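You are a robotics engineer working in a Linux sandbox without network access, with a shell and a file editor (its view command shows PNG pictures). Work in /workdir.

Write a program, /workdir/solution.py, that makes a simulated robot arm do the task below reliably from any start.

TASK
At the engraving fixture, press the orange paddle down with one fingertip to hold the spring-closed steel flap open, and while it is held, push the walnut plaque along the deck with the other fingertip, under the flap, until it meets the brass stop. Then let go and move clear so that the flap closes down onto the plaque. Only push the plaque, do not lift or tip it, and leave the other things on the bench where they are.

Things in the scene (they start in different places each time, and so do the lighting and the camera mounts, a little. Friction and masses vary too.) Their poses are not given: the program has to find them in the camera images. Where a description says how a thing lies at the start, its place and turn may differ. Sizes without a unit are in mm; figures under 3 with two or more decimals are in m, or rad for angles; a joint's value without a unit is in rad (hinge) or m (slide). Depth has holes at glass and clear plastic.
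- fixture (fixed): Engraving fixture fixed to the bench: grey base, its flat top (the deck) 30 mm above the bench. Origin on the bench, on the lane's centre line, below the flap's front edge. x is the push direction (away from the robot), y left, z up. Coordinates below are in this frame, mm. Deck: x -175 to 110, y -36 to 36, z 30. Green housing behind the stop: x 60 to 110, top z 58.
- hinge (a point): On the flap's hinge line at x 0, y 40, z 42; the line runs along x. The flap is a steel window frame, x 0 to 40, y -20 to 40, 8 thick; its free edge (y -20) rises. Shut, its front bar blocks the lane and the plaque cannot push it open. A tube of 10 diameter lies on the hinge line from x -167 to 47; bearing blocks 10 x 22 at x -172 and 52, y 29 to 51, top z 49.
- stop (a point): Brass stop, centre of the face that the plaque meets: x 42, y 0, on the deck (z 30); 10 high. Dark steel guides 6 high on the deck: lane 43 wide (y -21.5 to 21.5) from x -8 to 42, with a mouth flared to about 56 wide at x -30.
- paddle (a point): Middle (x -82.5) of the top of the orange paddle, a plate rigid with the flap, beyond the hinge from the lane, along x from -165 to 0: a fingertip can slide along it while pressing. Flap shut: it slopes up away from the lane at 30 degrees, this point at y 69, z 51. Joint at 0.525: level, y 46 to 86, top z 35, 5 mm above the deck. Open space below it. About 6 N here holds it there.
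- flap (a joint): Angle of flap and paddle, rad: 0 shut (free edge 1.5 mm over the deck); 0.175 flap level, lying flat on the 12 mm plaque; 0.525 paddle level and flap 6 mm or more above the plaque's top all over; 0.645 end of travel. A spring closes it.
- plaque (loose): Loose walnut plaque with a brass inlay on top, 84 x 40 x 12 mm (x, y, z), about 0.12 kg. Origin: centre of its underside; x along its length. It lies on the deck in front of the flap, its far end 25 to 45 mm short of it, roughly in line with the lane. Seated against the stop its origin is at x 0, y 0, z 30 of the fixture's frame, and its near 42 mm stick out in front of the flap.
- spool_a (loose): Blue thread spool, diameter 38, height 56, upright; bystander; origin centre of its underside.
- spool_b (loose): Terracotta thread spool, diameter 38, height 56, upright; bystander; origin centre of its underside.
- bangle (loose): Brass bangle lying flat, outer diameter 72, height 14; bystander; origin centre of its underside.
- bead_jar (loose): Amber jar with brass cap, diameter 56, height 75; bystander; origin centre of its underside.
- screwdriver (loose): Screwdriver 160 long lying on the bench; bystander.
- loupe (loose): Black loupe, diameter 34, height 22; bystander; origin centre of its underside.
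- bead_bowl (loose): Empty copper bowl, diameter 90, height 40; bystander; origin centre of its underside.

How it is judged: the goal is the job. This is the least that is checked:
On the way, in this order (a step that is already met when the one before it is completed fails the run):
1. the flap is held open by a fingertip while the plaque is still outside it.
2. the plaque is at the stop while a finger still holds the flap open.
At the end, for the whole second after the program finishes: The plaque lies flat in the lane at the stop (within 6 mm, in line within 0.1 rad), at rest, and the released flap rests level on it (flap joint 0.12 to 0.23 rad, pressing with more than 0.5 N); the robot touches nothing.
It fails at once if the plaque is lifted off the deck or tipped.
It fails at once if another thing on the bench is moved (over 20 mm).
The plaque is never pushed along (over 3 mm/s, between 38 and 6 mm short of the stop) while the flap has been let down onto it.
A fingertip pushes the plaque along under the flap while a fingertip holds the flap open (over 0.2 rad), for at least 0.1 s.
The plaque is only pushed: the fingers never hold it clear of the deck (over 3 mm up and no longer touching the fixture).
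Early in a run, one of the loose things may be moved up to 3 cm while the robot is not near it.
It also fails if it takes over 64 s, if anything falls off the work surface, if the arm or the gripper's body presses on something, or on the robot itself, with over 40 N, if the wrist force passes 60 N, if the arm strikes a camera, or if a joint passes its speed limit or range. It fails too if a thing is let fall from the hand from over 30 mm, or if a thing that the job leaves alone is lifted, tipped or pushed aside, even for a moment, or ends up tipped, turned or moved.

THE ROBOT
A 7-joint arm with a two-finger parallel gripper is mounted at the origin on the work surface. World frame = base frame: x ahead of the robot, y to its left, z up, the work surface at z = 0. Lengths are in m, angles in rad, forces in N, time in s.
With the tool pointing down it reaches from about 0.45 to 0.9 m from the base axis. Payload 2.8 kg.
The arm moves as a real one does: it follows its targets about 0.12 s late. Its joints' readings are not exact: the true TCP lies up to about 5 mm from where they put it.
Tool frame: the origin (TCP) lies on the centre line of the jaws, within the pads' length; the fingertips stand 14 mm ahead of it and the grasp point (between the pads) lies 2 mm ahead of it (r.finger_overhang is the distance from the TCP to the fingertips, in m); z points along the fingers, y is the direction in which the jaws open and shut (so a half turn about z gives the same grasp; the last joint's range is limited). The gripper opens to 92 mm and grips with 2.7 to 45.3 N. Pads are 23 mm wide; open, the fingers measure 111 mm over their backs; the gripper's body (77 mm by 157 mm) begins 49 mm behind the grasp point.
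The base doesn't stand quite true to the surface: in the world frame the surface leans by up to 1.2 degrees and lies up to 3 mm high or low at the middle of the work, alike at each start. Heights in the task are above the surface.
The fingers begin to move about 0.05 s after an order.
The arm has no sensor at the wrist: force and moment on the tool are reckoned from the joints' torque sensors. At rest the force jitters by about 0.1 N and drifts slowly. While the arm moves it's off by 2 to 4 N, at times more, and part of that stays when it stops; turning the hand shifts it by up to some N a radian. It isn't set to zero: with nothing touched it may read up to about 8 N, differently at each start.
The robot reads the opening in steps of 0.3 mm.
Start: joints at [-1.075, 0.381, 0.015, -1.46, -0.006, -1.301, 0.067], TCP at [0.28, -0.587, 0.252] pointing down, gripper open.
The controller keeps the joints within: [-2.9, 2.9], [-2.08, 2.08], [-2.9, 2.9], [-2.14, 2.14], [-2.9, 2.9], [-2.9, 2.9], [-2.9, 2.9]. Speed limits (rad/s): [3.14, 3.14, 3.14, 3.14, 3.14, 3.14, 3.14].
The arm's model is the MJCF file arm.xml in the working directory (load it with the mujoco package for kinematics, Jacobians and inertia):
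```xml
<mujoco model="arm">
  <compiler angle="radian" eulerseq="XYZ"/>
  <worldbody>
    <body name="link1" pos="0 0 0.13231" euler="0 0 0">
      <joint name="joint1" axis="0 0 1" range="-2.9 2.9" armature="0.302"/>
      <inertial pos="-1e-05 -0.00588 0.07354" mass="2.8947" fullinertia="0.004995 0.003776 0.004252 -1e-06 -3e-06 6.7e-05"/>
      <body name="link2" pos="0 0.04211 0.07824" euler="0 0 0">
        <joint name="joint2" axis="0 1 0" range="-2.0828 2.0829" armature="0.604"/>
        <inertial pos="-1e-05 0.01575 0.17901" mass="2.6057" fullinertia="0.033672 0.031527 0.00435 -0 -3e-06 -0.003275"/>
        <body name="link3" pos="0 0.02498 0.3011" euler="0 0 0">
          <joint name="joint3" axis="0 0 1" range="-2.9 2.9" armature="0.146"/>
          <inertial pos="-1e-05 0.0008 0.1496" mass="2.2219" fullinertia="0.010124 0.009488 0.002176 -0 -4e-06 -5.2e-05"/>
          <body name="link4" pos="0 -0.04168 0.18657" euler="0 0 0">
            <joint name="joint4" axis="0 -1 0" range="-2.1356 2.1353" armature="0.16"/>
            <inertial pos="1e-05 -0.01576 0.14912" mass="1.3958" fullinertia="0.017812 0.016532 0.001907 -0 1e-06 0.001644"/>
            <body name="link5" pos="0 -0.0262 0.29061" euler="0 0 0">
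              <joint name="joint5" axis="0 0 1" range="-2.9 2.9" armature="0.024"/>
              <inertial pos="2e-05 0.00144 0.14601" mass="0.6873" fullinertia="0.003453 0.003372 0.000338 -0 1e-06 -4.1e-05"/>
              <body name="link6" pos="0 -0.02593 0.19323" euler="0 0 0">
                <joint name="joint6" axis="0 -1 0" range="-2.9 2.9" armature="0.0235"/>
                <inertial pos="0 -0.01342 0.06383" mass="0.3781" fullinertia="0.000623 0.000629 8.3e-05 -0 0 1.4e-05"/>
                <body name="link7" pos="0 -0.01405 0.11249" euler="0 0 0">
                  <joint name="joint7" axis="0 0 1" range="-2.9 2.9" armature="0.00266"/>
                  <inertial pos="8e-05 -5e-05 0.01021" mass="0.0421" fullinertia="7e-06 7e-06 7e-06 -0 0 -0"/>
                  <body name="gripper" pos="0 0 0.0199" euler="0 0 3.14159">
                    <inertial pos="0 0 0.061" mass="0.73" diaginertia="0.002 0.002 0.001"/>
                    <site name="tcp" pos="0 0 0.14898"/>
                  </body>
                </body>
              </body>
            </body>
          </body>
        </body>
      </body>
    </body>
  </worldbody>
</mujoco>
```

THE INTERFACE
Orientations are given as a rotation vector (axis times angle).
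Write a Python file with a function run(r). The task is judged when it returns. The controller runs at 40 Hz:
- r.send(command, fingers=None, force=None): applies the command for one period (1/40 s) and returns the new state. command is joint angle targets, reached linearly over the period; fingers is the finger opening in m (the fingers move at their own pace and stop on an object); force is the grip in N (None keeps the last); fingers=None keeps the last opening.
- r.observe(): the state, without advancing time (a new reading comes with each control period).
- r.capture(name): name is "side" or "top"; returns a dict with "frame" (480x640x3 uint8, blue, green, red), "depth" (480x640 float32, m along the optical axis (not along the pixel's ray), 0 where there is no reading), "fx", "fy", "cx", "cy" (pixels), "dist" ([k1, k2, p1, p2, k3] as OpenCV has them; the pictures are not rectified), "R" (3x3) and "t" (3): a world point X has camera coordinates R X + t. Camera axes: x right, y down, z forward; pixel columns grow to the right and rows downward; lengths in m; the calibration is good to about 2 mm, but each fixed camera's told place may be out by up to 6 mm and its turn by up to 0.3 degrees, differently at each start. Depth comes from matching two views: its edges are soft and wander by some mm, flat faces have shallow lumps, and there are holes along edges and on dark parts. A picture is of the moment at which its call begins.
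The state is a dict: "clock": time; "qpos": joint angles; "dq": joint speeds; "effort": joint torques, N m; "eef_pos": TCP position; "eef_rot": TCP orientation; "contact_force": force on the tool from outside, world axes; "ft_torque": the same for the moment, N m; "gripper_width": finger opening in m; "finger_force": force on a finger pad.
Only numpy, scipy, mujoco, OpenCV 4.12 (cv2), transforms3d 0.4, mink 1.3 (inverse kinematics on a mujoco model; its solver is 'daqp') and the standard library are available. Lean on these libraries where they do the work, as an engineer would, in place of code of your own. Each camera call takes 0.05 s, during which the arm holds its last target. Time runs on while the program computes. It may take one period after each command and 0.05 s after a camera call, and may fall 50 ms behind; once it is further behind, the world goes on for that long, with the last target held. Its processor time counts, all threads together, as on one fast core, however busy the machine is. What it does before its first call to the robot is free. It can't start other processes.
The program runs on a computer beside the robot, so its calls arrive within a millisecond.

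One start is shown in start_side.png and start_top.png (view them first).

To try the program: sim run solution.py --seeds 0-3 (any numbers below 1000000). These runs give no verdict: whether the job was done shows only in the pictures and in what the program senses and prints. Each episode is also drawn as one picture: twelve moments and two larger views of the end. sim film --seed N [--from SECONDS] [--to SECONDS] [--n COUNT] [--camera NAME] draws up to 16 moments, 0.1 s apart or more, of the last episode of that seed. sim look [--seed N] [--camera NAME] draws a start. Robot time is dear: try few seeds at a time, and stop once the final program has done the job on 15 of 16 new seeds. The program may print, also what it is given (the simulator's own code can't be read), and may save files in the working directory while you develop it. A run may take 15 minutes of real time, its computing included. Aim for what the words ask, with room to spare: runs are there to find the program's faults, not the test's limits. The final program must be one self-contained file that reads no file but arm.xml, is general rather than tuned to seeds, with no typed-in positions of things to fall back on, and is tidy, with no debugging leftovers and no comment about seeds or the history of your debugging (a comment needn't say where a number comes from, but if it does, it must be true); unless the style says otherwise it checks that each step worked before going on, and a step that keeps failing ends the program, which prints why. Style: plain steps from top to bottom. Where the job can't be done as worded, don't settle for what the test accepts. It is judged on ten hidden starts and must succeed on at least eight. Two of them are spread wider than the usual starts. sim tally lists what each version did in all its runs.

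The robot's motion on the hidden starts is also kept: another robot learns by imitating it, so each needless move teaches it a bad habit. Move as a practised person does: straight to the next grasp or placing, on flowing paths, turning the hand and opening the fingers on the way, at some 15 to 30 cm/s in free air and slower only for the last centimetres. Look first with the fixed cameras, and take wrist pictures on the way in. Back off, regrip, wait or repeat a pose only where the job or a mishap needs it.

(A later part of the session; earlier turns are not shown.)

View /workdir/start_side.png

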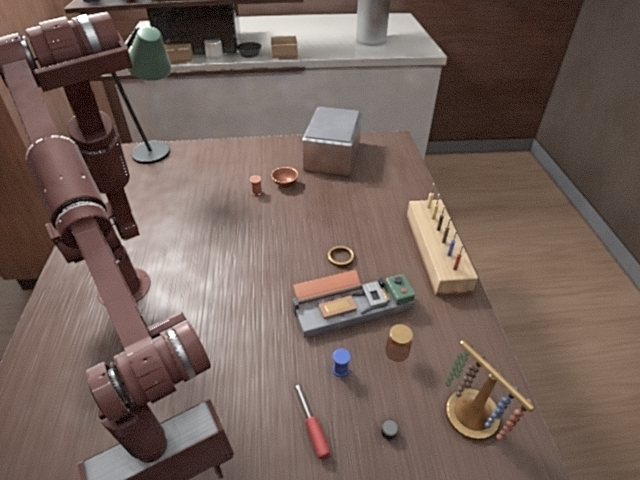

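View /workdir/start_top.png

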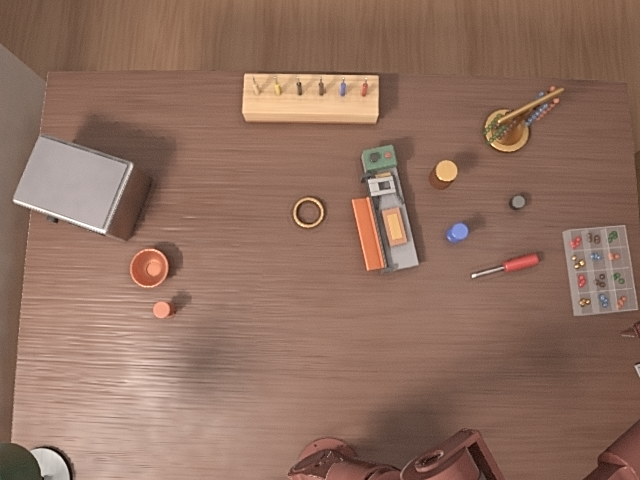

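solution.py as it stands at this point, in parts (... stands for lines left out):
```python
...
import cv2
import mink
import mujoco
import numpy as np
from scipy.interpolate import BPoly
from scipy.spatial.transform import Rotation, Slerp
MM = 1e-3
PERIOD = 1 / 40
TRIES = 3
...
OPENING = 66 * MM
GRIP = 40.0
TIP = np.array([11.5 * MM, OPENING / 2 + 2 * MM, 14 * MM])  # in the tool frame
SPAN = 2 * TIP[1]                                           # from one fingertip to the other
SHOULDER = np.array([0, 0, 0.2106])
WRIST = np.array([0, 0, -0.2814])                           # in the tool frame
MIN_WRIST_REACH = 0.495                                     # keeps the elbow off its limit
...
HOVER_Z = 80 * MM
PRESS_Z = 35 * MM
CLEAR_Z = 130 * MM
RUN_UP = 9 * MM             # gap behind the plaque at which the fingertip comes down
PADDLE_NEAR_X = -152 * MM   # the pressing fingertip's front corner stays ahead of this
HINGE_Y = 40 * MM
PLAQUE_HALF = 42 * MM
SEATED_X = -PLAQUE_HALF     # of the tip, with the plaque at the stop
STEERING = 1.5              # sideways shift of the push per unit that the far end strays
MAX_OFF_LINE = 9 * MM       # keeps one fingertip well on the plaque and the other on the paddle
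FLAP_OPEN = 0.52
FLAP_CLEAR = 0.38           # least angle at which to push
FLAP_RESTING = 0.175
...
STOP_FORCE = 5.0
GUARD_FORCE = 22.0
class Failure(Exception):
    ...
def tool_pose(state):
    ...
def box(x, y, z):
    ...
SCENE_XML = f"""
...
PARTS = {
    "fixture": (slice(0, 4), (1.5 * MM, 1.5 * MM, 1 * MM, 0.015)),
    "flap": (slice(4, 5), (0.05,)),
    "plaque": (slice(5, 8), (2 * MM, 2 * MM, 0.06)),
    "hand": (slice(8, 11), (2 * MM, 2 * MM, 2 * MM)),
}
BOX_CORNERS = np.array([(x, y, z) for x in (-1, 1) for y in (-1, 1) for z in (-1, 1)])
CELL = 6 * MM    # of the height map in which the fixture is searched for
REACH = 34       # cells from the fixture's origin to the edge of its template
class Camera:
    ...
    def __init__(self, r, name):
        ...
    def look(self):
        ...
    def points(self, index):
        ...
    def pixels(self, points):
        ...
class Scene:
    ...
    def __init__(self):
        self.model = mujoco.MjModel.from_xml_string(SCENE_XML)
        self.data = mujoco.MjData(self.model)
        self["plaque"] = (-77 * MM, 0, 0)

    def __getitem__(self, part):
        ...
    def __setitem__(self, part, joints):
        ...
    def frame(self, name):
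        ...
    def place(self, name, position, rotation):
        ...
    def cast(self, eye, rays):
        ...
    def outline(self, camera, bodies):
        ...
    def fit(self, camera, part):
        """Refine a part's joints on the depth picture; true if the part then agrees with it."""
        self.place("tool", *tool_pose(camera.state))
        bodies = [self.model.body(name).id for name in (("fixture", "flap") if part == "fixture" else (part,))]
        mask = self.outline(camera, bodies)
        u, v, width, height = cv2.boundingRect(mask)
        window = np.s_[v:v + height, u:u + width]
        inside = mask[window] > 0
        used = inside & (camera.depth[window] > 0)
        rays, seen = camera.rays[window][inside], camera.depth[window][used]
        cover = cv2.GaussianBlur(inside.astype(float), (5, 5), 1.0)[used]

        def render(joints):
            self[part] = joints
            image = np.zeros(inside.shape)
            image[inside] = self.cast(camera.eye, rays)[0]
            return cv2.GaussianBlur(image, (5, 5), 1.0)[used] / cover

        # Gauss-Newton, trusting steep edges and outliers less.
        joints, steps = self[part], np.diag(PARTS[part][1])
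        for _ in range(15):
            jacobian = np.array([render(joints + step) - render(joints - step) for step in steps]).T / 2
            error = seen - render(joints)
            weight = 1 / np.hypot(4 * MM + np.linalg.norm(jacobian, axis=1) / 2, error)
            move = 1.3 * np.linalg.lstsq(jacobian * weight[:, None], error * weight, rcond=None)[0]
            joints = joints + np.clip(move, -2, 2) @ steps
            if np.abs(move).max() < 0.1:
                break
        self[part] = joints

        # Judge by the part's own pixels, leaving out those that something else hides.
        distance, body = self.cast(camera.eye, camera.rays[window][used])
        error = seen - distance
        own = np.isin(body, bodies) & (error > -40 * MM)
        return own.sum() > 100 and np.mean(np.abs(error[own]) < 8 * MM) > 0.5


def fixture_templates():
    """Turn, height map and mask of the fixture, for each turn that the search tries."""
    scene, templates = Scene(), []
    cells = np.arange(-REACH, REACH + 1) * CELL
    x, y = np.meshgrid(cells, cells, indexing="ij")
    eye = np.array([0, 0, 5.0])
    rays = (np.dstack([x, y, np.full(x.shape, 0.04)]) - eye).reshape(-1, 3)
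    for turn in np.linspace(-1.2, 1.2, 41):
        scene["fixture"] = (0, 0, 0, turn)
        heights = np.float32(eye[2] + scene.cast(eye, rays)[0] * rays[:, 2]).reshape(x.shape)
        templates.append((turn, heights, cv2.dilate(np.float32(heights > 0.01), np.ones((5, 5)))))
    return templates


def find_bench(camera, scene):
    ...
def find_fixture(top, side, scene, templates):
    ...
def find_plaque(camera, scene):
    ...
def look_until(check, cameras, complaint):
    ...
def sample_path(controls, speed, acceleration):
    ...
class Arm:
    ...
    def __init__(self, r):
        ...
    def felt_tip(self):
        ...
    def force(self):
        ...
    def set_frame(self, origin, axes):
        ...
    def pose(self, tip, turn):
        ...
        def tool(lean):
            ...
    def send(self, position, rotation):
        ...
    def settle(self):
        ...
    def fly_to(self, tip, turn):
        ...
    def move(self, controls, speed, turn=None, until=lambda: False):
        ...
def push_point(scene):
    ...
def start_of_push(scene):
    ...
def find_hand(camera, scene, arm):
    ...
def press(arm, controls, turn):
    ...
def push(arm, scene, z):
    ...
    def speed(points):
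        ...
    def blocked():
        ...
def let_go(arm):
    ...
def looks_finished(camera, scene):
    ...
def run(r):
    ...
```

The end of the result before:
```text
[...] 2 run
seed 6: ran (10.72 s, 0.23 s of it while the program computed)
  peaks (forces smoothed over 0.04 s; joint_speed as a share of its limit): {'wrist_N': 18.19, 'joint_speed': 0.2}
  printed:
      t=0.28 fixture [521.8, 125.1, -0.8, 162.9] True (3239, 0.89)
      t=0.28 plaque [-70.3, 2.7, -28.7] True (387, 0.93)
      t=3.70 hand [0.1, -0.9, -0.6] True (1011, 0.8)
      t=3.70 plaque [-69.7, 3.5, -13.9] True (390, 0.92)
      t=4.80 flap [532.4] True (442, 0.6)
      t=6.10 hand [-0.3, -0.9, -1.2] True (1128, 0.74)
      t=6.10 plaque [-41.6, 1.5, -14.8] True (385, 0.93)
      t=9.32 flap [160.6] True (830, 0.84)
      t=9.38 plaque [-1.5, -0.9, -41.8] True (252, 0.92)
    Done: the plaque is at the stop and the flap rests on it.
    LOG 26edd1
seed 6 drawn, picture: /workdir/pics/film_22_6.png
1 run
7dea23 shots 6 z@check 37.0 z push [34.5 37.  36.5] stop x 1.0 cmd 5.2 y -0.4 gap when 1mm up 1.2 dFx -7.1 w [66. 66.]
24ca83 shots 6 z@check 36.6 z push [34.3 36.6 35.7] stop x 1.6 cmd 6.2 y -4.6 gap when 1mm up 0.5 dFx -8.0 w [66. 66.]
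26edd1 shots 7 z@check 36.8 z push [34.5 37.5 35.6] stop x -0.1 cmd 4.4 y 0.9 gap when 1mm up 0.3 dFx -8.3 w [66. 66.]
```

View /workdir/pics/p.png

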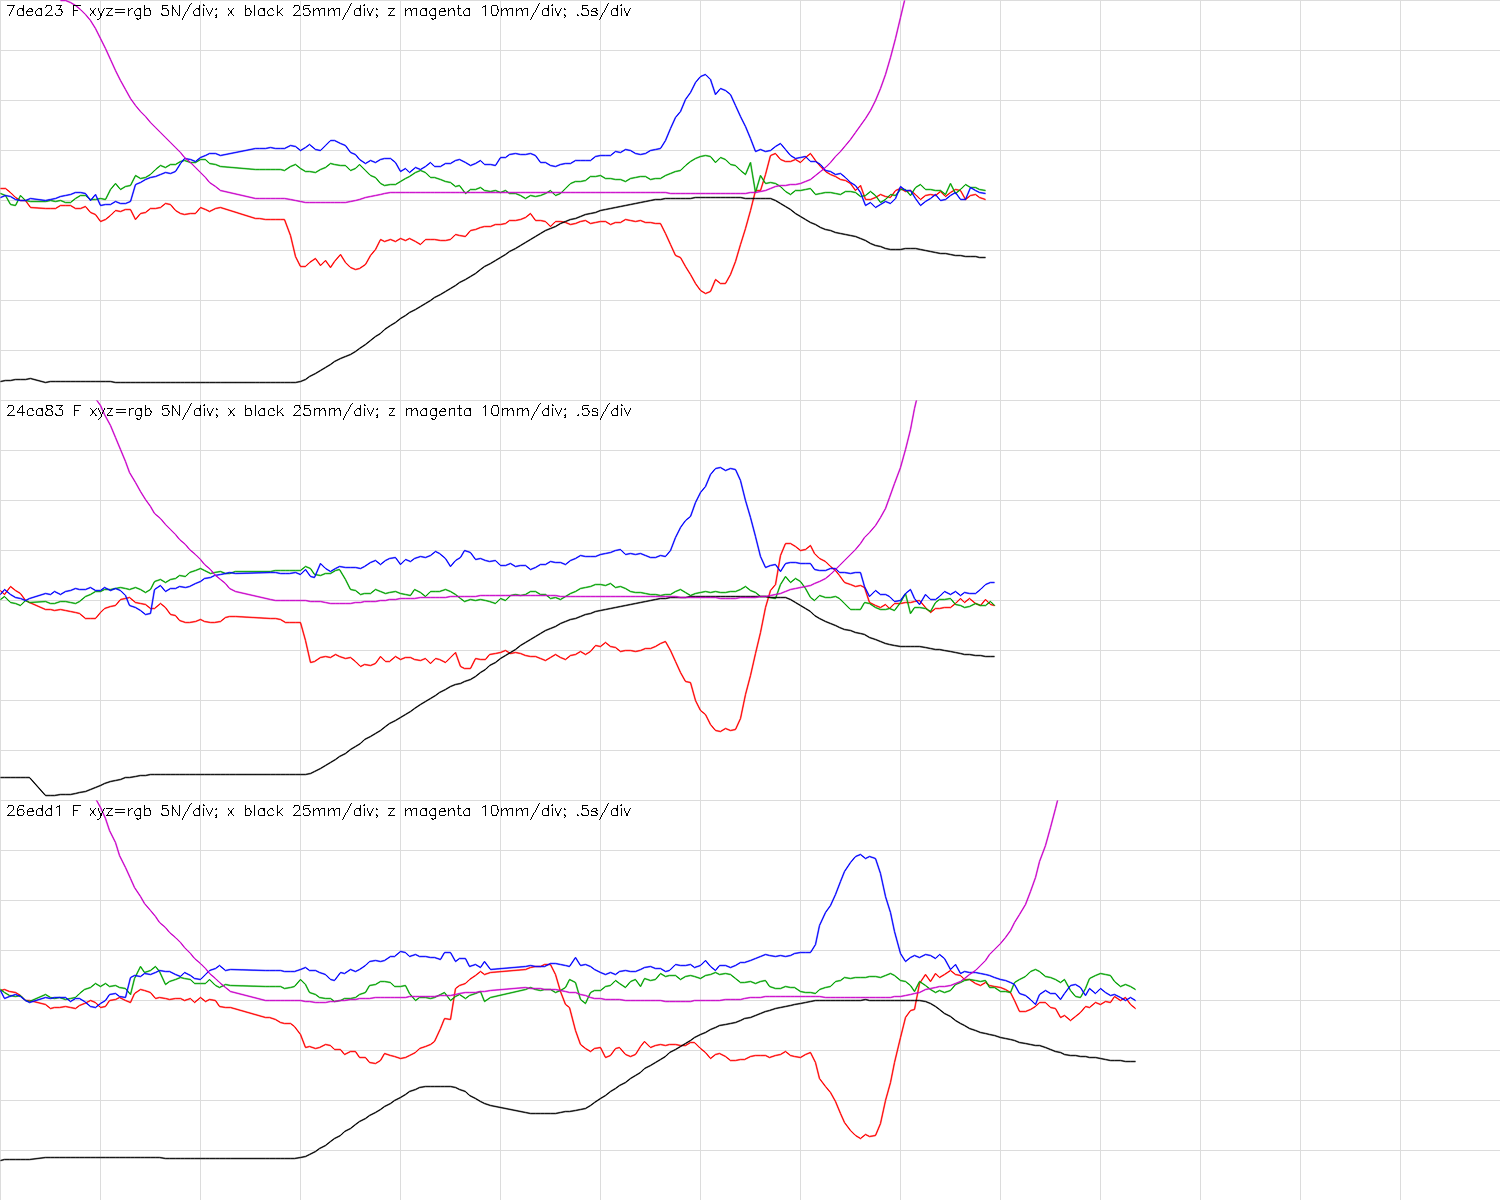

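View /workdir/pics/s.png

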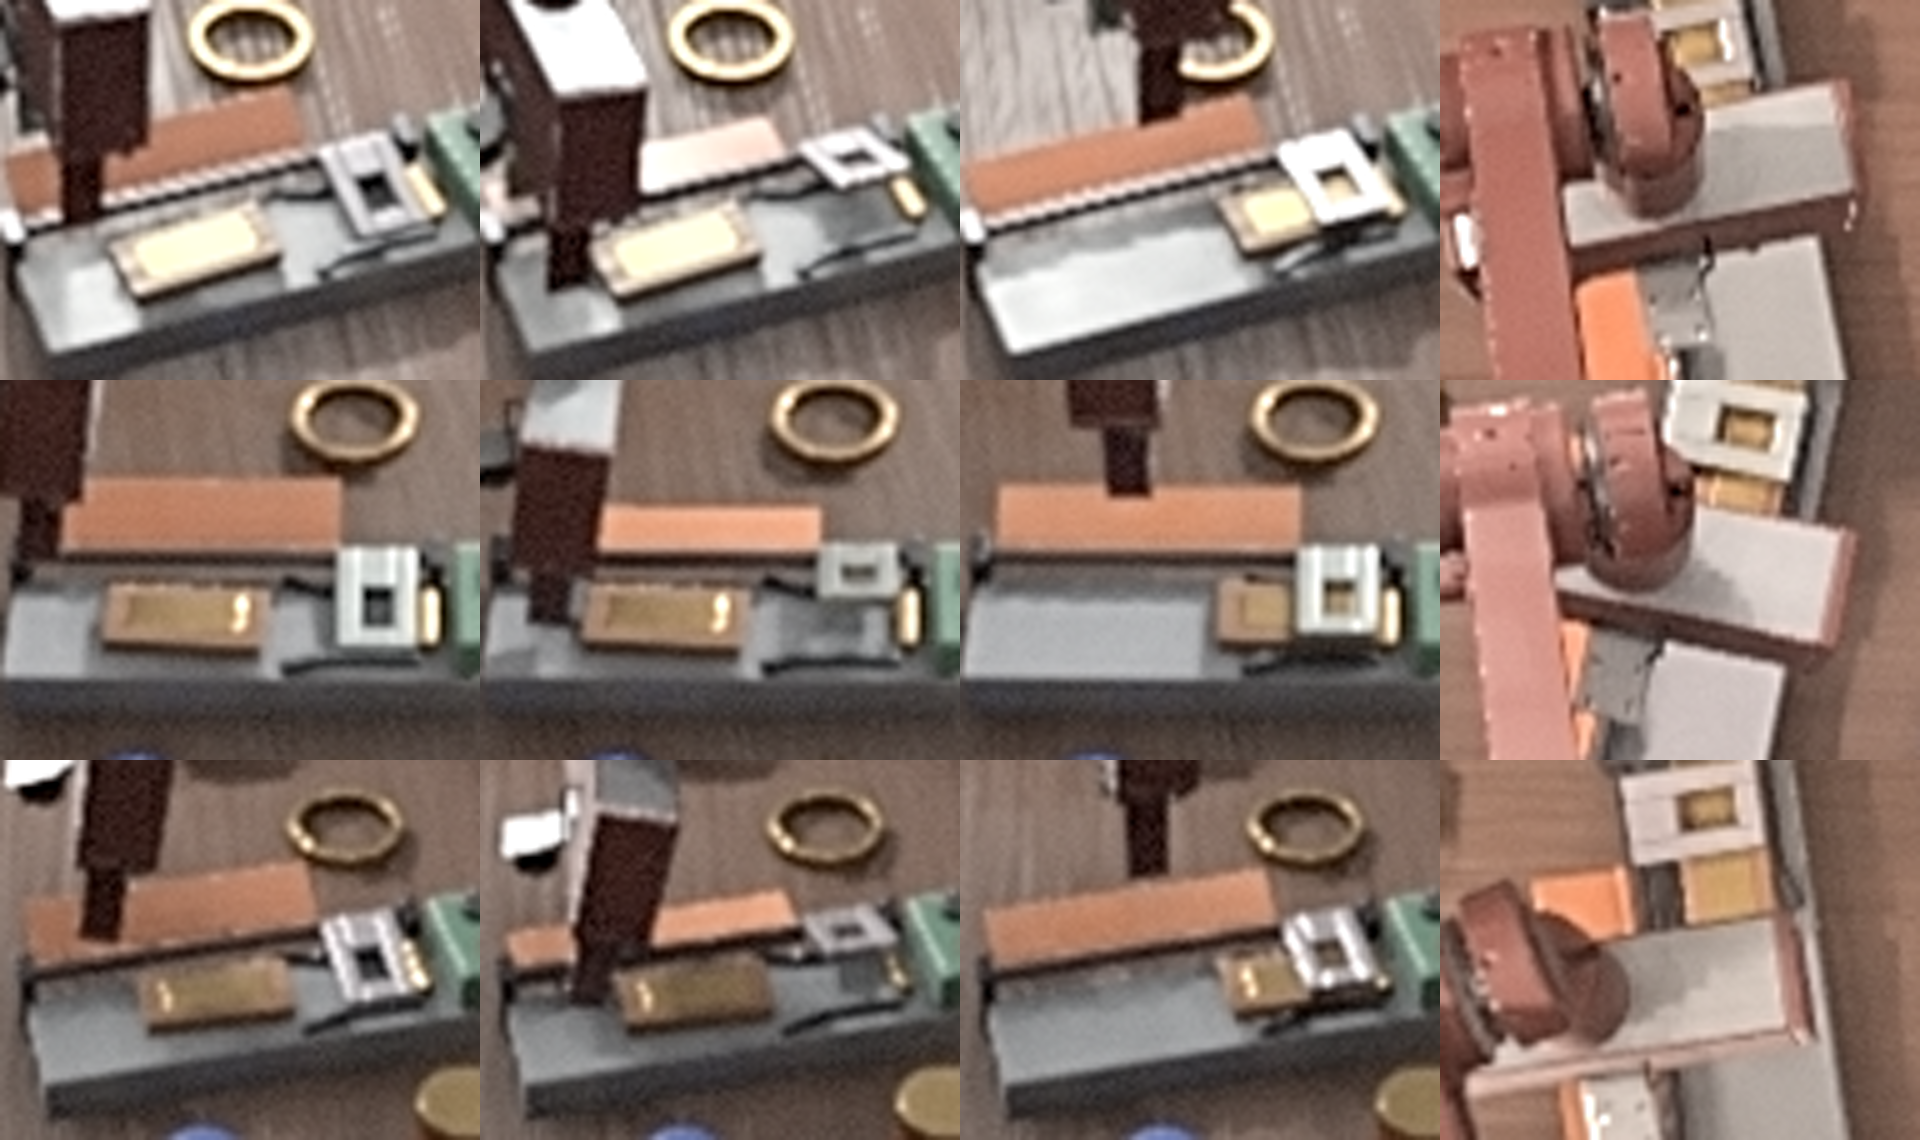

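```bash
cd /workdir; python3 - <<'E'
s=open('solution.py').read()
a=s.index("        # Judge by the part's own");b=s.index('def fixture_templates')
s=s[:a]+'''        # Judge by the part's own pixels, less those hidden by something else; edges may be a pixel out.
        distance, body = self.cast(camera.eye, camera.rays[window].reshape(-1, 3))
        distance, kernel = distance.reshape(used.shape), np.ones((3, 3))
        nearest, farthest = cv2.erode(distance, kernel)[used], cv2.dilate(distance, kernel)[used]
        own = np.isin(body[used.ravel()], bodies) & (seen > nearest - 40 * MM)
        agrees = (seen > nearest - 5 * MM) & (seen < farthest + 5 * MM)
        return own.sum() > 100 and agrees[own].mean() > 0.6


'''+s[b:]
open('solution.py','w').write(s)
E
cat > mkdev.sh <<'E'
sed 's/^        return own.sum() > 100 and/        G["ag"]=(int(own.sum()),round(float(agrees[own].mean()),2))\n&/' solution.py | cat - wrap.txt > dev.py
E
sh mkdev.sh; python3 t4.py | cut -c1-150; sed -n '1,50p;255,480p' solution.py; awk 'length>110' solution.py
```

```text
11442b [0.96, 1.0, 0.91, 0.94] shut-> (np.True_, array([0.03])) finished? False False True refind True [  2.   2. -50.] ghost False vacated [(34, [267
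24ca83 [0.97, 1.0, 0.88, 0.92] shut-> (np.True_, array([0.03])) finished? False False True refind True [ 1.  2. 30.] ghost False vacated [(203, [-100.
26edd1 [0.97, 1.0, 0.89, 0.9] shut-> (np.True_, array([-0.])) finished? False False True refind True [ -1.  -1. -42.] ghost True vacated [(99, [-114.0
591b1e [0.97, 1.0, 0.9, 0.93] shut-> (np.True_, array([0.01])) finished? False False True refind True [  2.   3. -47.] ghost False vacated [(77, [-106
7dea23 [0.97, 1.0, 0.91, 0.91] shut-> (np.True_, array([-0.02])) finished? False False True refind True [  3.   2. -34.] ghost False vacated [(235, [-
afea50 [0.96, 0.99, 0.9, 0.92] shut-> (np.True_, array([0.])) finished? False False True refind True [ -1.  -1. -30.] ghost True vacated [(238, [-86.0
b08b29 [0.96, 0.99, 0.91, 0.93] shut-> (np.True_, array([0.02])) finished? False False True refind True [ 1.  1. 20.] ghost True vacated [(251, [-89.0
d15db3 [0.96, 0.99, 0.92, 0.95] shut-> (np.True_, array([0.03])) finished? False False True refind True [  0.   2. -10.] ghost False vacated [(217, [-
"""Hold the fixture's flap open with one fingertip and push the plaque home with the other.

The fixture, the plaque, the flap's angle and the hand itself are all measured by fitting one
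ray-cast model to depth pictures. As the hand and the fixture are measured with the same camera,
that camera's mounting error and the arm's reading error drop out.
"""
import cv2
import mink
import mujoco
import numpy as np
from scipy.interpolate import BPoly
from scipy.spatial.transform import Rotation, Slerp

MM = 1e-3
PERIOD = 1 / 40
TRIES = 3

# The hand. "Tip" is the front corner of the pushing fingertip, the point that all moves steer.
OPENING = 66 * MM
GRIP = 40.0
TIP = np.array([11.5 * MM, OPENING / 2 + 2 * MM, 14 * MM])  # in the tool frame
SPAN = 2 * TIP[1]                                           # from one fingertip to the other
SHOULDER = np.array([0, 0, 0.2106])
WRIST = np.array([0, 0, -0.2814])                           # in the tool frame
MIN_WRIST_REACH = 0.495                                     # keeps the elbow off its limit

# The job, in the fixture's frame.
HOVER_Z = 80 * MM
PRESS_Z = 35 * MM
CLEAR_Z = 130 * MM
RUN_UP = 9 * MM             # gap behind the plaque at which the fingertip comes down
PADDLE_NEAR_X = -152 * MM   # the pressing fingertip's front corner stays ahead of this
HINGE_Y = 40 * MM
PLAQUE_HALF = 42 * MM
SEATED_X = -PLAQUE_HALF     # of the tip, with the plaque at the stop
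STEERING = 1.5              # sideways shift of the push per unit that the far end strays
MAX_OFF_LINE = 9 * MM       # keeps one fingertip well on the plaque and the other on the paddle
FLAP_OPEN = 0.52
FLAP_CLEAR = 0.38           # least angle at which to push
FLAP_RESTING = 0.175

# Forces, over what is felt just before.
STOP_FORCE = 5.0
GUARD_FORCE = 22.0


class Failure(Exception):
    """A step could not be made to work."""


    cell = np.round((points[:, :2] - low) / CELL).astype(int)
    total, count = np.zeros((2, *(cell.max(0) + 1)), np.float32)
    np.add.at(total, tuple(cell.T), np.clip(points[:, 2], 0, 0.08))
    np.add.at(count, tuple(cell.T), 1)
    heights = np.pad(total / np.maximum(count, 1), REACH // 2)
    matches = []
    for turn, template, mask in templates:
        cost, _, place, _ = cv2.minMaxLoc(cv2.matchTemplate(heights, template, cv2.TM_SQDIFF, mask=mask))
        x, y = low + (np.array(place[::-1]) + REACH // 2) * CELL
        matches.append((cost / mask.sum(), (x, y, 0, turn)))
    scene["fixture"] = min(matches)[1]
    find_bench(side, scene)
    return scene.fit(side, "fixture")


def find_plaque(camera, scene):
    """Search the deck for a patch at the height of the plaque's top, then fit the plaque to it."""
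    origin, rotation = scene.frame("fixture")
    x, y = np.meshgrid(np.arange(-178, 0, 2) * MM, np.arange(-44, 33, 2) * MM, indexing="ij")
    u, v = camera.pixels(origin + rotation.apply(np.c_[x.ravel(), y.ravel(), np.full(x.size, 42 * MM)])).T
    heights = rotation.inv().apply(camera.points((v, u)) - origin)[:, 2].reshape(x.shape)
    raised = np.abs(heights - 42 * MM) < 5 * MM
    best = cv2.boxFilter(raised - 0.3, -1, (21, 43), borderType=cv2.BORDER_CONSTANT).argmax()
    scene["plaque"] = (x.flat[best], y.flat[best], 0)
    return scene.fit(camera, "plaque")


def look_until(check, cameras, complaint):
    """Take pictures until the check passes on them."""
    for _ in range(TRIES):
        for camera in cameras:
            camera.look()
        if check():
            return
    raise Failure(complaint)


# ---------------------------------------------------------------- moving

def sample_path(controls, speed, acceleration):
    """Points of a Bezier curve, one per period, from rest to rest, and the share done at each.

    speed is a number, or a function of the points that gives the speed limit at each.
    """
    points = BPoly(np.array(controls, float)[:, None], [0, 1])(np.linspace(0, 1, 200))
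    along = np.r_[0, np.cumsum(np.linalg.norm(np.diff(points, axis=0), axis=1) + 1e-9)]
    limit = speed(points) if callable(speed) else np.full(len(points), speed)
    limit[[0, -1]] = 0
    pace = np.sqrt(np.min(limit ** 2 + 2 * acceleration * np.abs(along[:, None] - along), axis=1))
    times = np.r_[0, np.cumsum(2 * np.diff(along) / (pace[1:] + pace[:-1]))]
    done = np.interp(np.arange(-2 * PERIOD, times[-1] + 3 * PERIOD, PERIOD), times, along)
    done = np.convolve(done, [0.25, 0.5, 0.25], "valid")[1:]
    return np.array([np.interp(done, along, axis) for axis in points.T]).T, done / along[-1]


class Arm:
    """Steers the tip in the fixture's frame, with the jaws across the lane."""

    def __init__(self, r):
        self.r = r
        model = mujoco.MjModel.from_xml_path("arm.xml")
        self.configuration = mink.Configuration(model)
        self.limits = [mink.ConfigurationLimit(model), mink.VelocityLimit(
            model, {model.joint(j).name: 1.0 for j in range(model.njnt)})]
        self.reach = mink.FrameTask("tcp", "site", position_cost=1.0, orientation_cost=0.3)
        self.posture = mink.PostureTask(model, cost=[0, 0, 0.01, 0, 0, 0, 0])
        self.state = r.observe()
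        self.posture.set_target(self.state["qpos"])
        self.configuration.update(self.state["qpos"])
        self.origin, self.axes = None, None   # the fixture's frame, in the arm's own readings
        self.tip, self.turn = None, 0.0       # as last commanded

    def felt_tip(self):
        """Where the tip is, rather than where it was sent."""
        position, rotation = tool_pose(self.state)
        return self.axes.inv().apply(position + rotation.apply(TIP) - self.origin)

    def force(self):
        return self.axes.inv().apply(self.state["contact_force"])

    def set_frame(self, origin, axes):
        if self.tip is not None:
            self.tip = axes.inv().apply(self.origin + self.axes.apply(self.tip) - origin)
        self.origin, self.axes = origin, axes

    def pose(self, tip, turn):
        """TCP pose for this tip. Near the base, the hand leans forward as far as the elbow needs."""
        def tool(lean):
            angles = np.stack(np.broadcast_arrays(turn, lean, np.pi), axis=-1)
            rotation = self.axes * Rotation.from_euler("ZYX", angles)
            return self.origin + self.axes.apply(tip) - rotation.apply(TIP), rotation

        leans = np.linspace(0, 0.7, 15)
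        positions, rotations = tool(leans)
        reach = np.linalg.norm(positions + rotations.apply(WRIST) - SHOULDER, axis=1)
        return tool(np.interp(MIN_WRIST_REACH, reach, leans))

    def send(self, position, rotation):
        self.reach.set_target(mink.SE3.from_rotation_and_translation(
            mink.SO3.from_matrix(rotation.as_matrix()), position))
        for _ in range(2):
            velocity = mink.solve_ik(self.configuration, [self.reach, self.posture], PERIOD, "daqp",
                                     damping=1e-6, limits=self.limits)
            self.configuration.integrate_inplace(velocity, PERIOD)
        self.state = self.r.send(self.configuration.q, fingers=OPENING, force=GRIP)

    def settle(self):
        """Let the arm catch up with its target."""
        for _ in range(4):
            self.state = self.r.send(self.configuration.q)

    def fly_to(self, tip, turn):
        """Swing round from the start, high over the bench, and come down onto this tip."""
        (start, first), (end, last) = tool_pose(self.state), self.pose(tip, turn)
        middle = (start + end) / 2
        middle[:2] *= (np.hypot(*start[:2]) + np.hypot(*end[:2])) / 2 / np.hypot(*middle[:2])
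        middle[2] = start[2]
        turning = Slerp([0, 1], Rotation.concatenate([first, last]))
        for point, share in zip(*sample_path([start, middle, end + (0, 0, 0.12), end], 0.28, 0.6)):
            self.send(point, turning(min(share, 1)))
        self.tip, self.turn = np.array(tip), turn

    def move(self, controls, speed, turn=None, until=lambda: False):
        """Take the tip along a Bezier curve; true if `until` cut the move short."""
        turns = (self.turn, self.turn if turn is None else turn)
        for self.tip, share in zip(*sample_path([self.tip, *controls], speed, 0.5)):
            self.turn = np.interp(share, (0, 0.7), turns)
            self.send(*self.pose(self.tip, self.turn))
            if until():
                return True
        return False


# ---------------------------------------------------------------- the job

def push_point(scene):
    """Where to touch the plaque's near end: x, y, and how far that is off the plaque's middle.

    Pushing on the side to which the far end strays turns the far end back into the guides' mouth.
    """
    x, y, turn = scene["plaque"]
    near, far = y - PLAQUE_HALF * np.sin(turn), y + PLAQUE_HALF * np.sin(turn)
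    aim = np.clip(near + np.clip(STEERING * far, -MAX_OFF_LINE, MAX_OFF_LINE), -MAX_OFF_LINE, MAX_OFF_LINE)
    return x - PLAQUE_HALF * np.cos(turn) - (aim - near) * np.sin(turn), aim, aim - near


def start_of_push(scene):
    """Tip x and y behind the plaque, and the hand's turn that keeps the other fingertip on the paddle."""
    x, y, _ = push_point(scene)
    x -= RUN_UP
    return x, y, -np.arcsin(np.clip((PADDLE_NEAR_X - x) / SPAN, 0, 0.5))


def find_hand(camera, scene, arm):
    """Fit the hand in the picture and give the arm the fixture's frame in its own readings."""
    if not scene.fit(camera, "hand"):
        return False
    origin, axes = scene.frame("fixture")
    arm.set_frame(origin - (scene.frame("hand")[0] - scene.frame("tool")[0]), axes)
    return True


def press(arm, controls, turn):
    """Come down on the paddle, slowly for the last centimetres."""
    unloaded = arm.force()[2]
    if arm.move(controls, lambda points: np.interp(points[:, 2], (52 * MM, 68 * MM), (0.04, 0.15)),
                turn, until=lambda: arm.force()[2] > unloaded + GUARD_FORCE):
        raise Failure("a fingertip met something hard while pressing the paddle")
    arm.settle()


def push(arm, scene, z):
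    """Slide along the paddle, steering the plaque onto the lane's centre line; true if it seats."""
    x, y, off_centre = push_point(scene)
    in_mouth, in_lane = max(x, -105 * MM), max(x, -70 * MM)
    controls = [(x, y, z), (x, y, z), (in_mouth, y, z), (in_lane, off_centre, z), (in_lane, off_centre, z),
                (SEATED_X + 14 * MM, off_centre, z)]
    resistance, progress = [-arm.force()[0]], [arm.felt_tip()[0]]

    def speed(points):
        return np.interp(points[:, 0], (SEATED_X - 18 * MM, SEATED_X - 3 * MM), (0.06, 0.018))

    def blocked():
        resistance.append(-arm.force()[0])
        progress.append(arm.felt_tip()[0])
        at_stop = (progress[-1] > SEATED_X - 8 * MM and np.ptp(progress[-5:]) < 0.4 * MM
                   and resistance[-1] > np.median(resistance[-30:]) + STOP_FORCE)
        return at_stop or resistance[-1] > resistance[0] + GUARD_FORCE

    return arm.move(controls, speed, turn=0.0, until=blocked) and progress[-1] > SEATED_X - 8 * MM


def let_go(arm):
    """Draw back off the plaque before rising, let the paddle up gently, and rise clear."""
    x, y, z = arm.tip
    x -= 24 * MM
    arm.move([(x, y, z), (x, y, z), (x, y, z), (x, y, z + 40 * MM), (x - 10 * MM, y, CLEAR_Z)],
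             lambda points: np.interp(points[:, 2], (48 * MM, 62 * MM), (0.05, 0.2)))
    arm.settle()


def looks_finished(camera, scene):
    """Whether the picture shows the plaque at the stop and the flap lying on it."""
    scene["flap"], scene["plaque"] = FLAP_RESTING, (0, 0, 0)
    return (scene.fit(camera, "flap") and abs(scene["flap"][0] - FLAP_RESTING) < 0.055
            and scene.fit(camera, "plaque") and abs(scene["plaque"][0]) < 6 * MM)


def run(r):
    scene, templates = Scene(), fixture_templates()
    arm, top, side = Arm(r), Camera(r, "top"), Camera(r, "side")
    try:
        # 1. Find the fixture and the plaque while the arm is out of the way.
        look_until(lambda: find_fixture(top, side, scene, templates) and find_plaque(side, scene),
                   [top, side], "cannot find the fixture with the plaque on it")
        arm.set_frame(*scene.frame("fixture"))

        # 2. Bring one fingertip over the paddle and the other behind the plaque.
        x, y, turn = start_of_push(scene)
        arm.fly_to((x, y, HOVER_Z), turn)

        # 3. See where the hand truly is, and where the plaque lies now.
        look_until(lambda: find_hand(side, scene, arm) and find_plaque(side, scene),
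                   [side], "cannot make out the hand and the plaque")

        # 4. Press the paddle down. The flap's angle tells how high the fingertips really are.
        bodies = [self.model.body(name).id for name in (("fixture", "flap") if part == "fixture" else (part,))]
```

```bash
cd /workdir; python3 - <<'E'
s=open('solution.py').read()
s=s.replace('''        bodies = [self.model.body(name).id for name in (("fixture", "flap") if part == "fixture" else (part,))]
''','''        names = ("fixture", "flap") if part == "fixture" else (part,)
        bodies = [self.model.body(name).id for name in names]
''')
s=s.replace('''(-77 * MM, 0, 0)
''','''(-77 * MM, 0, 0)   # in front of the flap, for matching the fixture's shape
''')
open('solution.py','w').write(s)
E
sim run solution.py --seeds 1000-1007
```

```text
seed 1000: ran (10.2 s, 0.33 s of it while the program computed)
  peaks (forces smoothed over 0.04 s; joint_speed as a share of its limit): {'wrist_N': 14.54, 'joint_speed': 0.18}
  printed:
    Done: the plaque is at the stop and the flap rests on it.
seed 1001: ran (9.43 s, 0.21 s of it while the program computed)
  peaks (forces smoothed over 0.04 s; joint_speed as a share of its limit): {'wrist_N': 18.01, 'joint_speed': 0.2}
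  printed:
    Done: the plaque is at the stop and the flap rests on it.
seed 1002: ran (9.35 s, 0.17 s of it while the program computed)
  peaks (forces smoothed over 0.04 s; joint_speed as a share of its limit): {'wrist_N': 15.7, 'joint_speed': 0.19}
  printed:
    Done: the plaque is at the stop and the flap rests on it.
seed 1003: ran (8.99 s, 0.17 s of it while the program computed)
  peaks (forces smoothed over 0.04 s; joint_speed as a share of its limit): {'wrist_N': 15.16, 'joint_speed': 0.19}
  printed:
    Done: the plaque is at the stop and the flap rests on it.
seed 1004: ran (8.97 s, 0.14 s of it while the program computed)
  peaks (forces smoothed over 0.04 s; joint_speed as a share of its limit): {'wrist_N': 15.75, 'joint_speed': 0.18}
  printed:
    Done: the plaque is at the stop and the flap rests on it.
seed 1005: ran (9.37 s, 0.24 s of it while the program computed)
  peaks (forces smoothed over 0.04 s; joint_speed as a share of its limit): {'wrist_N': 13.63, 'joint_speed': 0.2}
  printed:
    Done: the plaque is at the stop and the flap rests on it.
seed 1006: ran (9.17 s, 0.17 s of it while the program computed)
  peaks (forces smoothed over 0.04 s; joint_speed as a share of its limit): {'wrist_N': 16.15, 'joint_speed': 0.19}
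  printed:
    Done: the plaque is at the stop and the flap rests on it.
seed 1007: ran (9.42 s, 0.2 s of it while the program computed)
  peaks (forces smoothed over 0.04 s; joint_speed as a share of its limit): {'wrist_N': 18.71, 'joint_speed': 0.19}
  printed:
    Done: the plaque is at the stop and the flap rests on it.
seed 1000 drawn, picture: /workdir/pics/film_30_1000.png
seed 1001 drawn, picture: /workdir/pics/film_30_1001.png
seed 1002 drawn, picture: /workdir/pics/film_30_1002.png
seed 1003 drawn, picture: /workdir/pics/film_30_1003.png
seed 1004 drawn, picture: /workdir/pics/film_30_1004.png
seed 1005 drawn, picture: /workdir/pics/film_30_1005.png
seed 1006 drawn, picture: /workdir/pics/film_30_1006.png
seed 1007 drawn, picture: /workdir/pics/film_30_1007.png
8 run
```

```bash
cd /workdir; sim run solution.py --seeds 1008-1015 | grep -v printed
python3 - <<'E'
import cv2,glob,numpy as np
T=[]
for s in range(1000,1016):
    im=cv2.imread(glob.glob(f'pics/film_*_{s}.png')[0])[675:,600:]
    c=cv2.resize(im[165:325,205:425],None,fx=2.2,fy=2.2,interpolation=cv2.INTER_CUBIC)
    c=np.clip(c*(105/c.mean()),0,255).astype(np.uint8);cv2.putText(c,str(s),(5,20),0,.7,(255,255,255),2);T.append(c)
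cv2.imwrite('pics/ends.png',np.vstack([np.hstack(T[k:k+4]) for k in range(0,16,4)]))
E
sim film --seed 1012 --from 3 --to 8.6 --n 16 --camera side; sim tally | tail -15
```

View /workdir/pics/ends.png

```text
seed 1008: ran (9.47 s, 0.22 s of it while the program computed)
  peaks (forces smoothed over 0.04 s; joint_speed as a share of its limit): {'wrist_N': 18.0, 'joint_speed': 0.17}
    Done: the plaque is at the stop and the flap rests on it.
seed 1009: ran (9.32 s, 0.14 s of it while the program computed)
  peaks (forces smoothed over 0.04 s; joint_speed as a share of its limit): {'wrist_N': 15.21, 'joint_speed': 0.18}
    Done: the plaque is at the stop and the flap rests on it.
seed 1010: ran (9.44 s, 0.17 s of it while the program computed)
  peaks (forces smoothed over 0.04 s; joint_speed as a share of its limit): {'wrist_N': 14.83, 'joint_speed': 0.2}
    Done: the plaque is at the stop and the flap rests on it.
seed 1011: ran (9.88 s, 0.18 s of it while the program computed)
  peaks (forces smoothed over 0.04 s; joint_speed as a share of its limit): {'wrist_N': 15.09, 'joint_speed': 0.19}
    Done: the plaque is at the stop and the flap rests on it.
seed 1012: ran (9.24 s, 0.22 s of it while the program computed)
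  peaks (forces smoothed over 0.04 s; joint_speed as a share of its limit): {'wrist_N': 14.46, 'joint_speed': 0.18}
    Done: the plaque is at the stop and the flap rests on it.
seed 1013: ran (9.28 s, 0.11 s of it while the program computed)
  peaks (forces smoothed over 0.04 s; joint_speed as a share of its limit): {'wrist_N': 14.11, 'joint_speed': 0.18}
    Done: the plaque is at the stop and the flap rests on it.
seed 1014: ran (9.74 s, 0.27 s of it while the program computed)
  peaks (forces smoothed over 0.04 s; joint_speed as a share of its limit): {'wrist_N': 17.13, 'joint_speed': 0.18}
    Done: the plaque is at the stop and the flap rests on it.
seed 1015: ran (9.89 s, 0.32 s of it while the program computed)
  peaks (forces smoothed over 0.04 s; joint_speed as a share of its limit): {'wrist_N': 16.6, 'joint_speed': 0.18}
    Done: the plaque is at the stop and the flap rests on it.
seed 1008 drawn, picture: /workdir/pics/film_38_1008.png
seed 1009 drawn, picture: /workdir/pics/film_38_1009.png
seed 1010 drawn, picture: /workdir/pics/film_38_1010.png
seed 1011 drawn, picture: /workdir/pics/film_38_1011.png
seed 1012 drawn, picture: /workdir/pics/film_38_1012.png
seed 1013 drawn, picture: /workdir/pics/film_38_1013.png
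seed 1014 drawn, picture: /workdir/pics/film_38_1014.png
seed 1015 drawn, picture: /workdir/pics/film_38_1015.png
8 run
picture: /workdir/pics/part_0_1012.png
version 1, cap.py: 8 runs, on seeds 0-7; peak wrist force 0 N, highest fall 0 mm, largest shift of a thing to be left alone 0 mm
version 2, ex1.py: 2 runs, on seeds 0,6; peak wrist force 2 N, highest fall 0 mm, largest shift of a thing to be left alone 0 mm
version 3, dev.py: 3 runs, on seeds 0,3,6; peak wrist force 20 N, highest fall 0 mm, largest shift of a thing to be left alone 0 mm
version 4, dev.py: 6 runs, on seeds 0,10-14; peak wrist force 18 N, highest fall 0 mm, largest shift of a thing to be left alone 0 mm
version 5, dev.py: 2 runs, on seeds 3,12; peak wrist force 19 N, highest fall 0 mm, largest shift of a thing to be left alone 0 mm
version 6, dev2.py: 1 runs, on seeds 6; peak wrist force 18 N, highest fall 0 mm, largest shift of a thing to be left alone 0 mm
version 7, solution.py as it stands: 16 runs, on seeds 1000-1015; peak wrist force 19 N, highest fall 0 mm, largest shift of a thing to be left alone 0 mm
```

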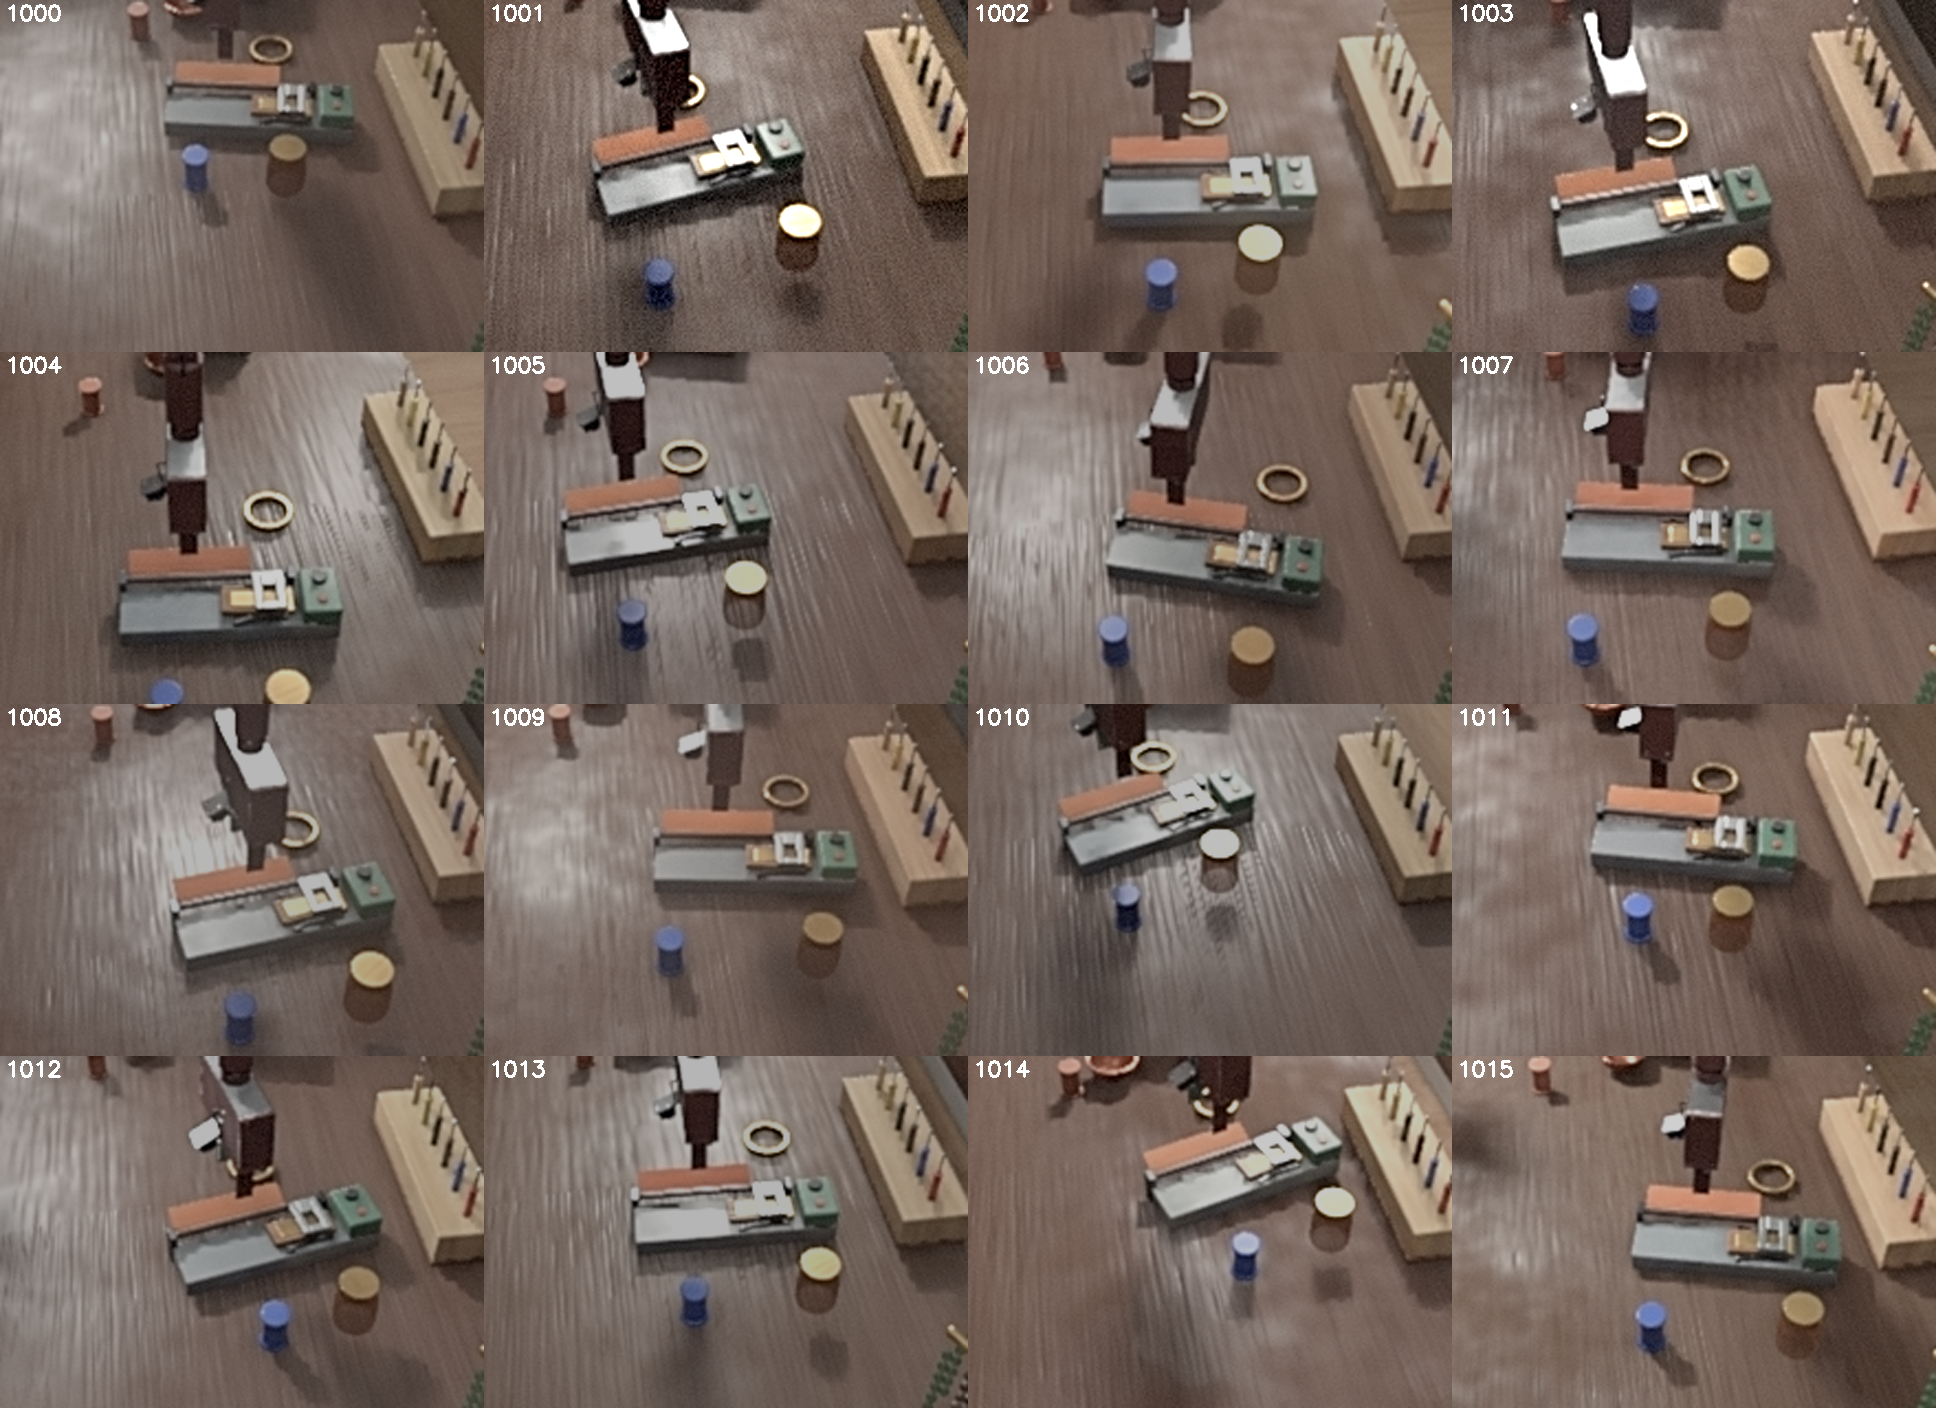

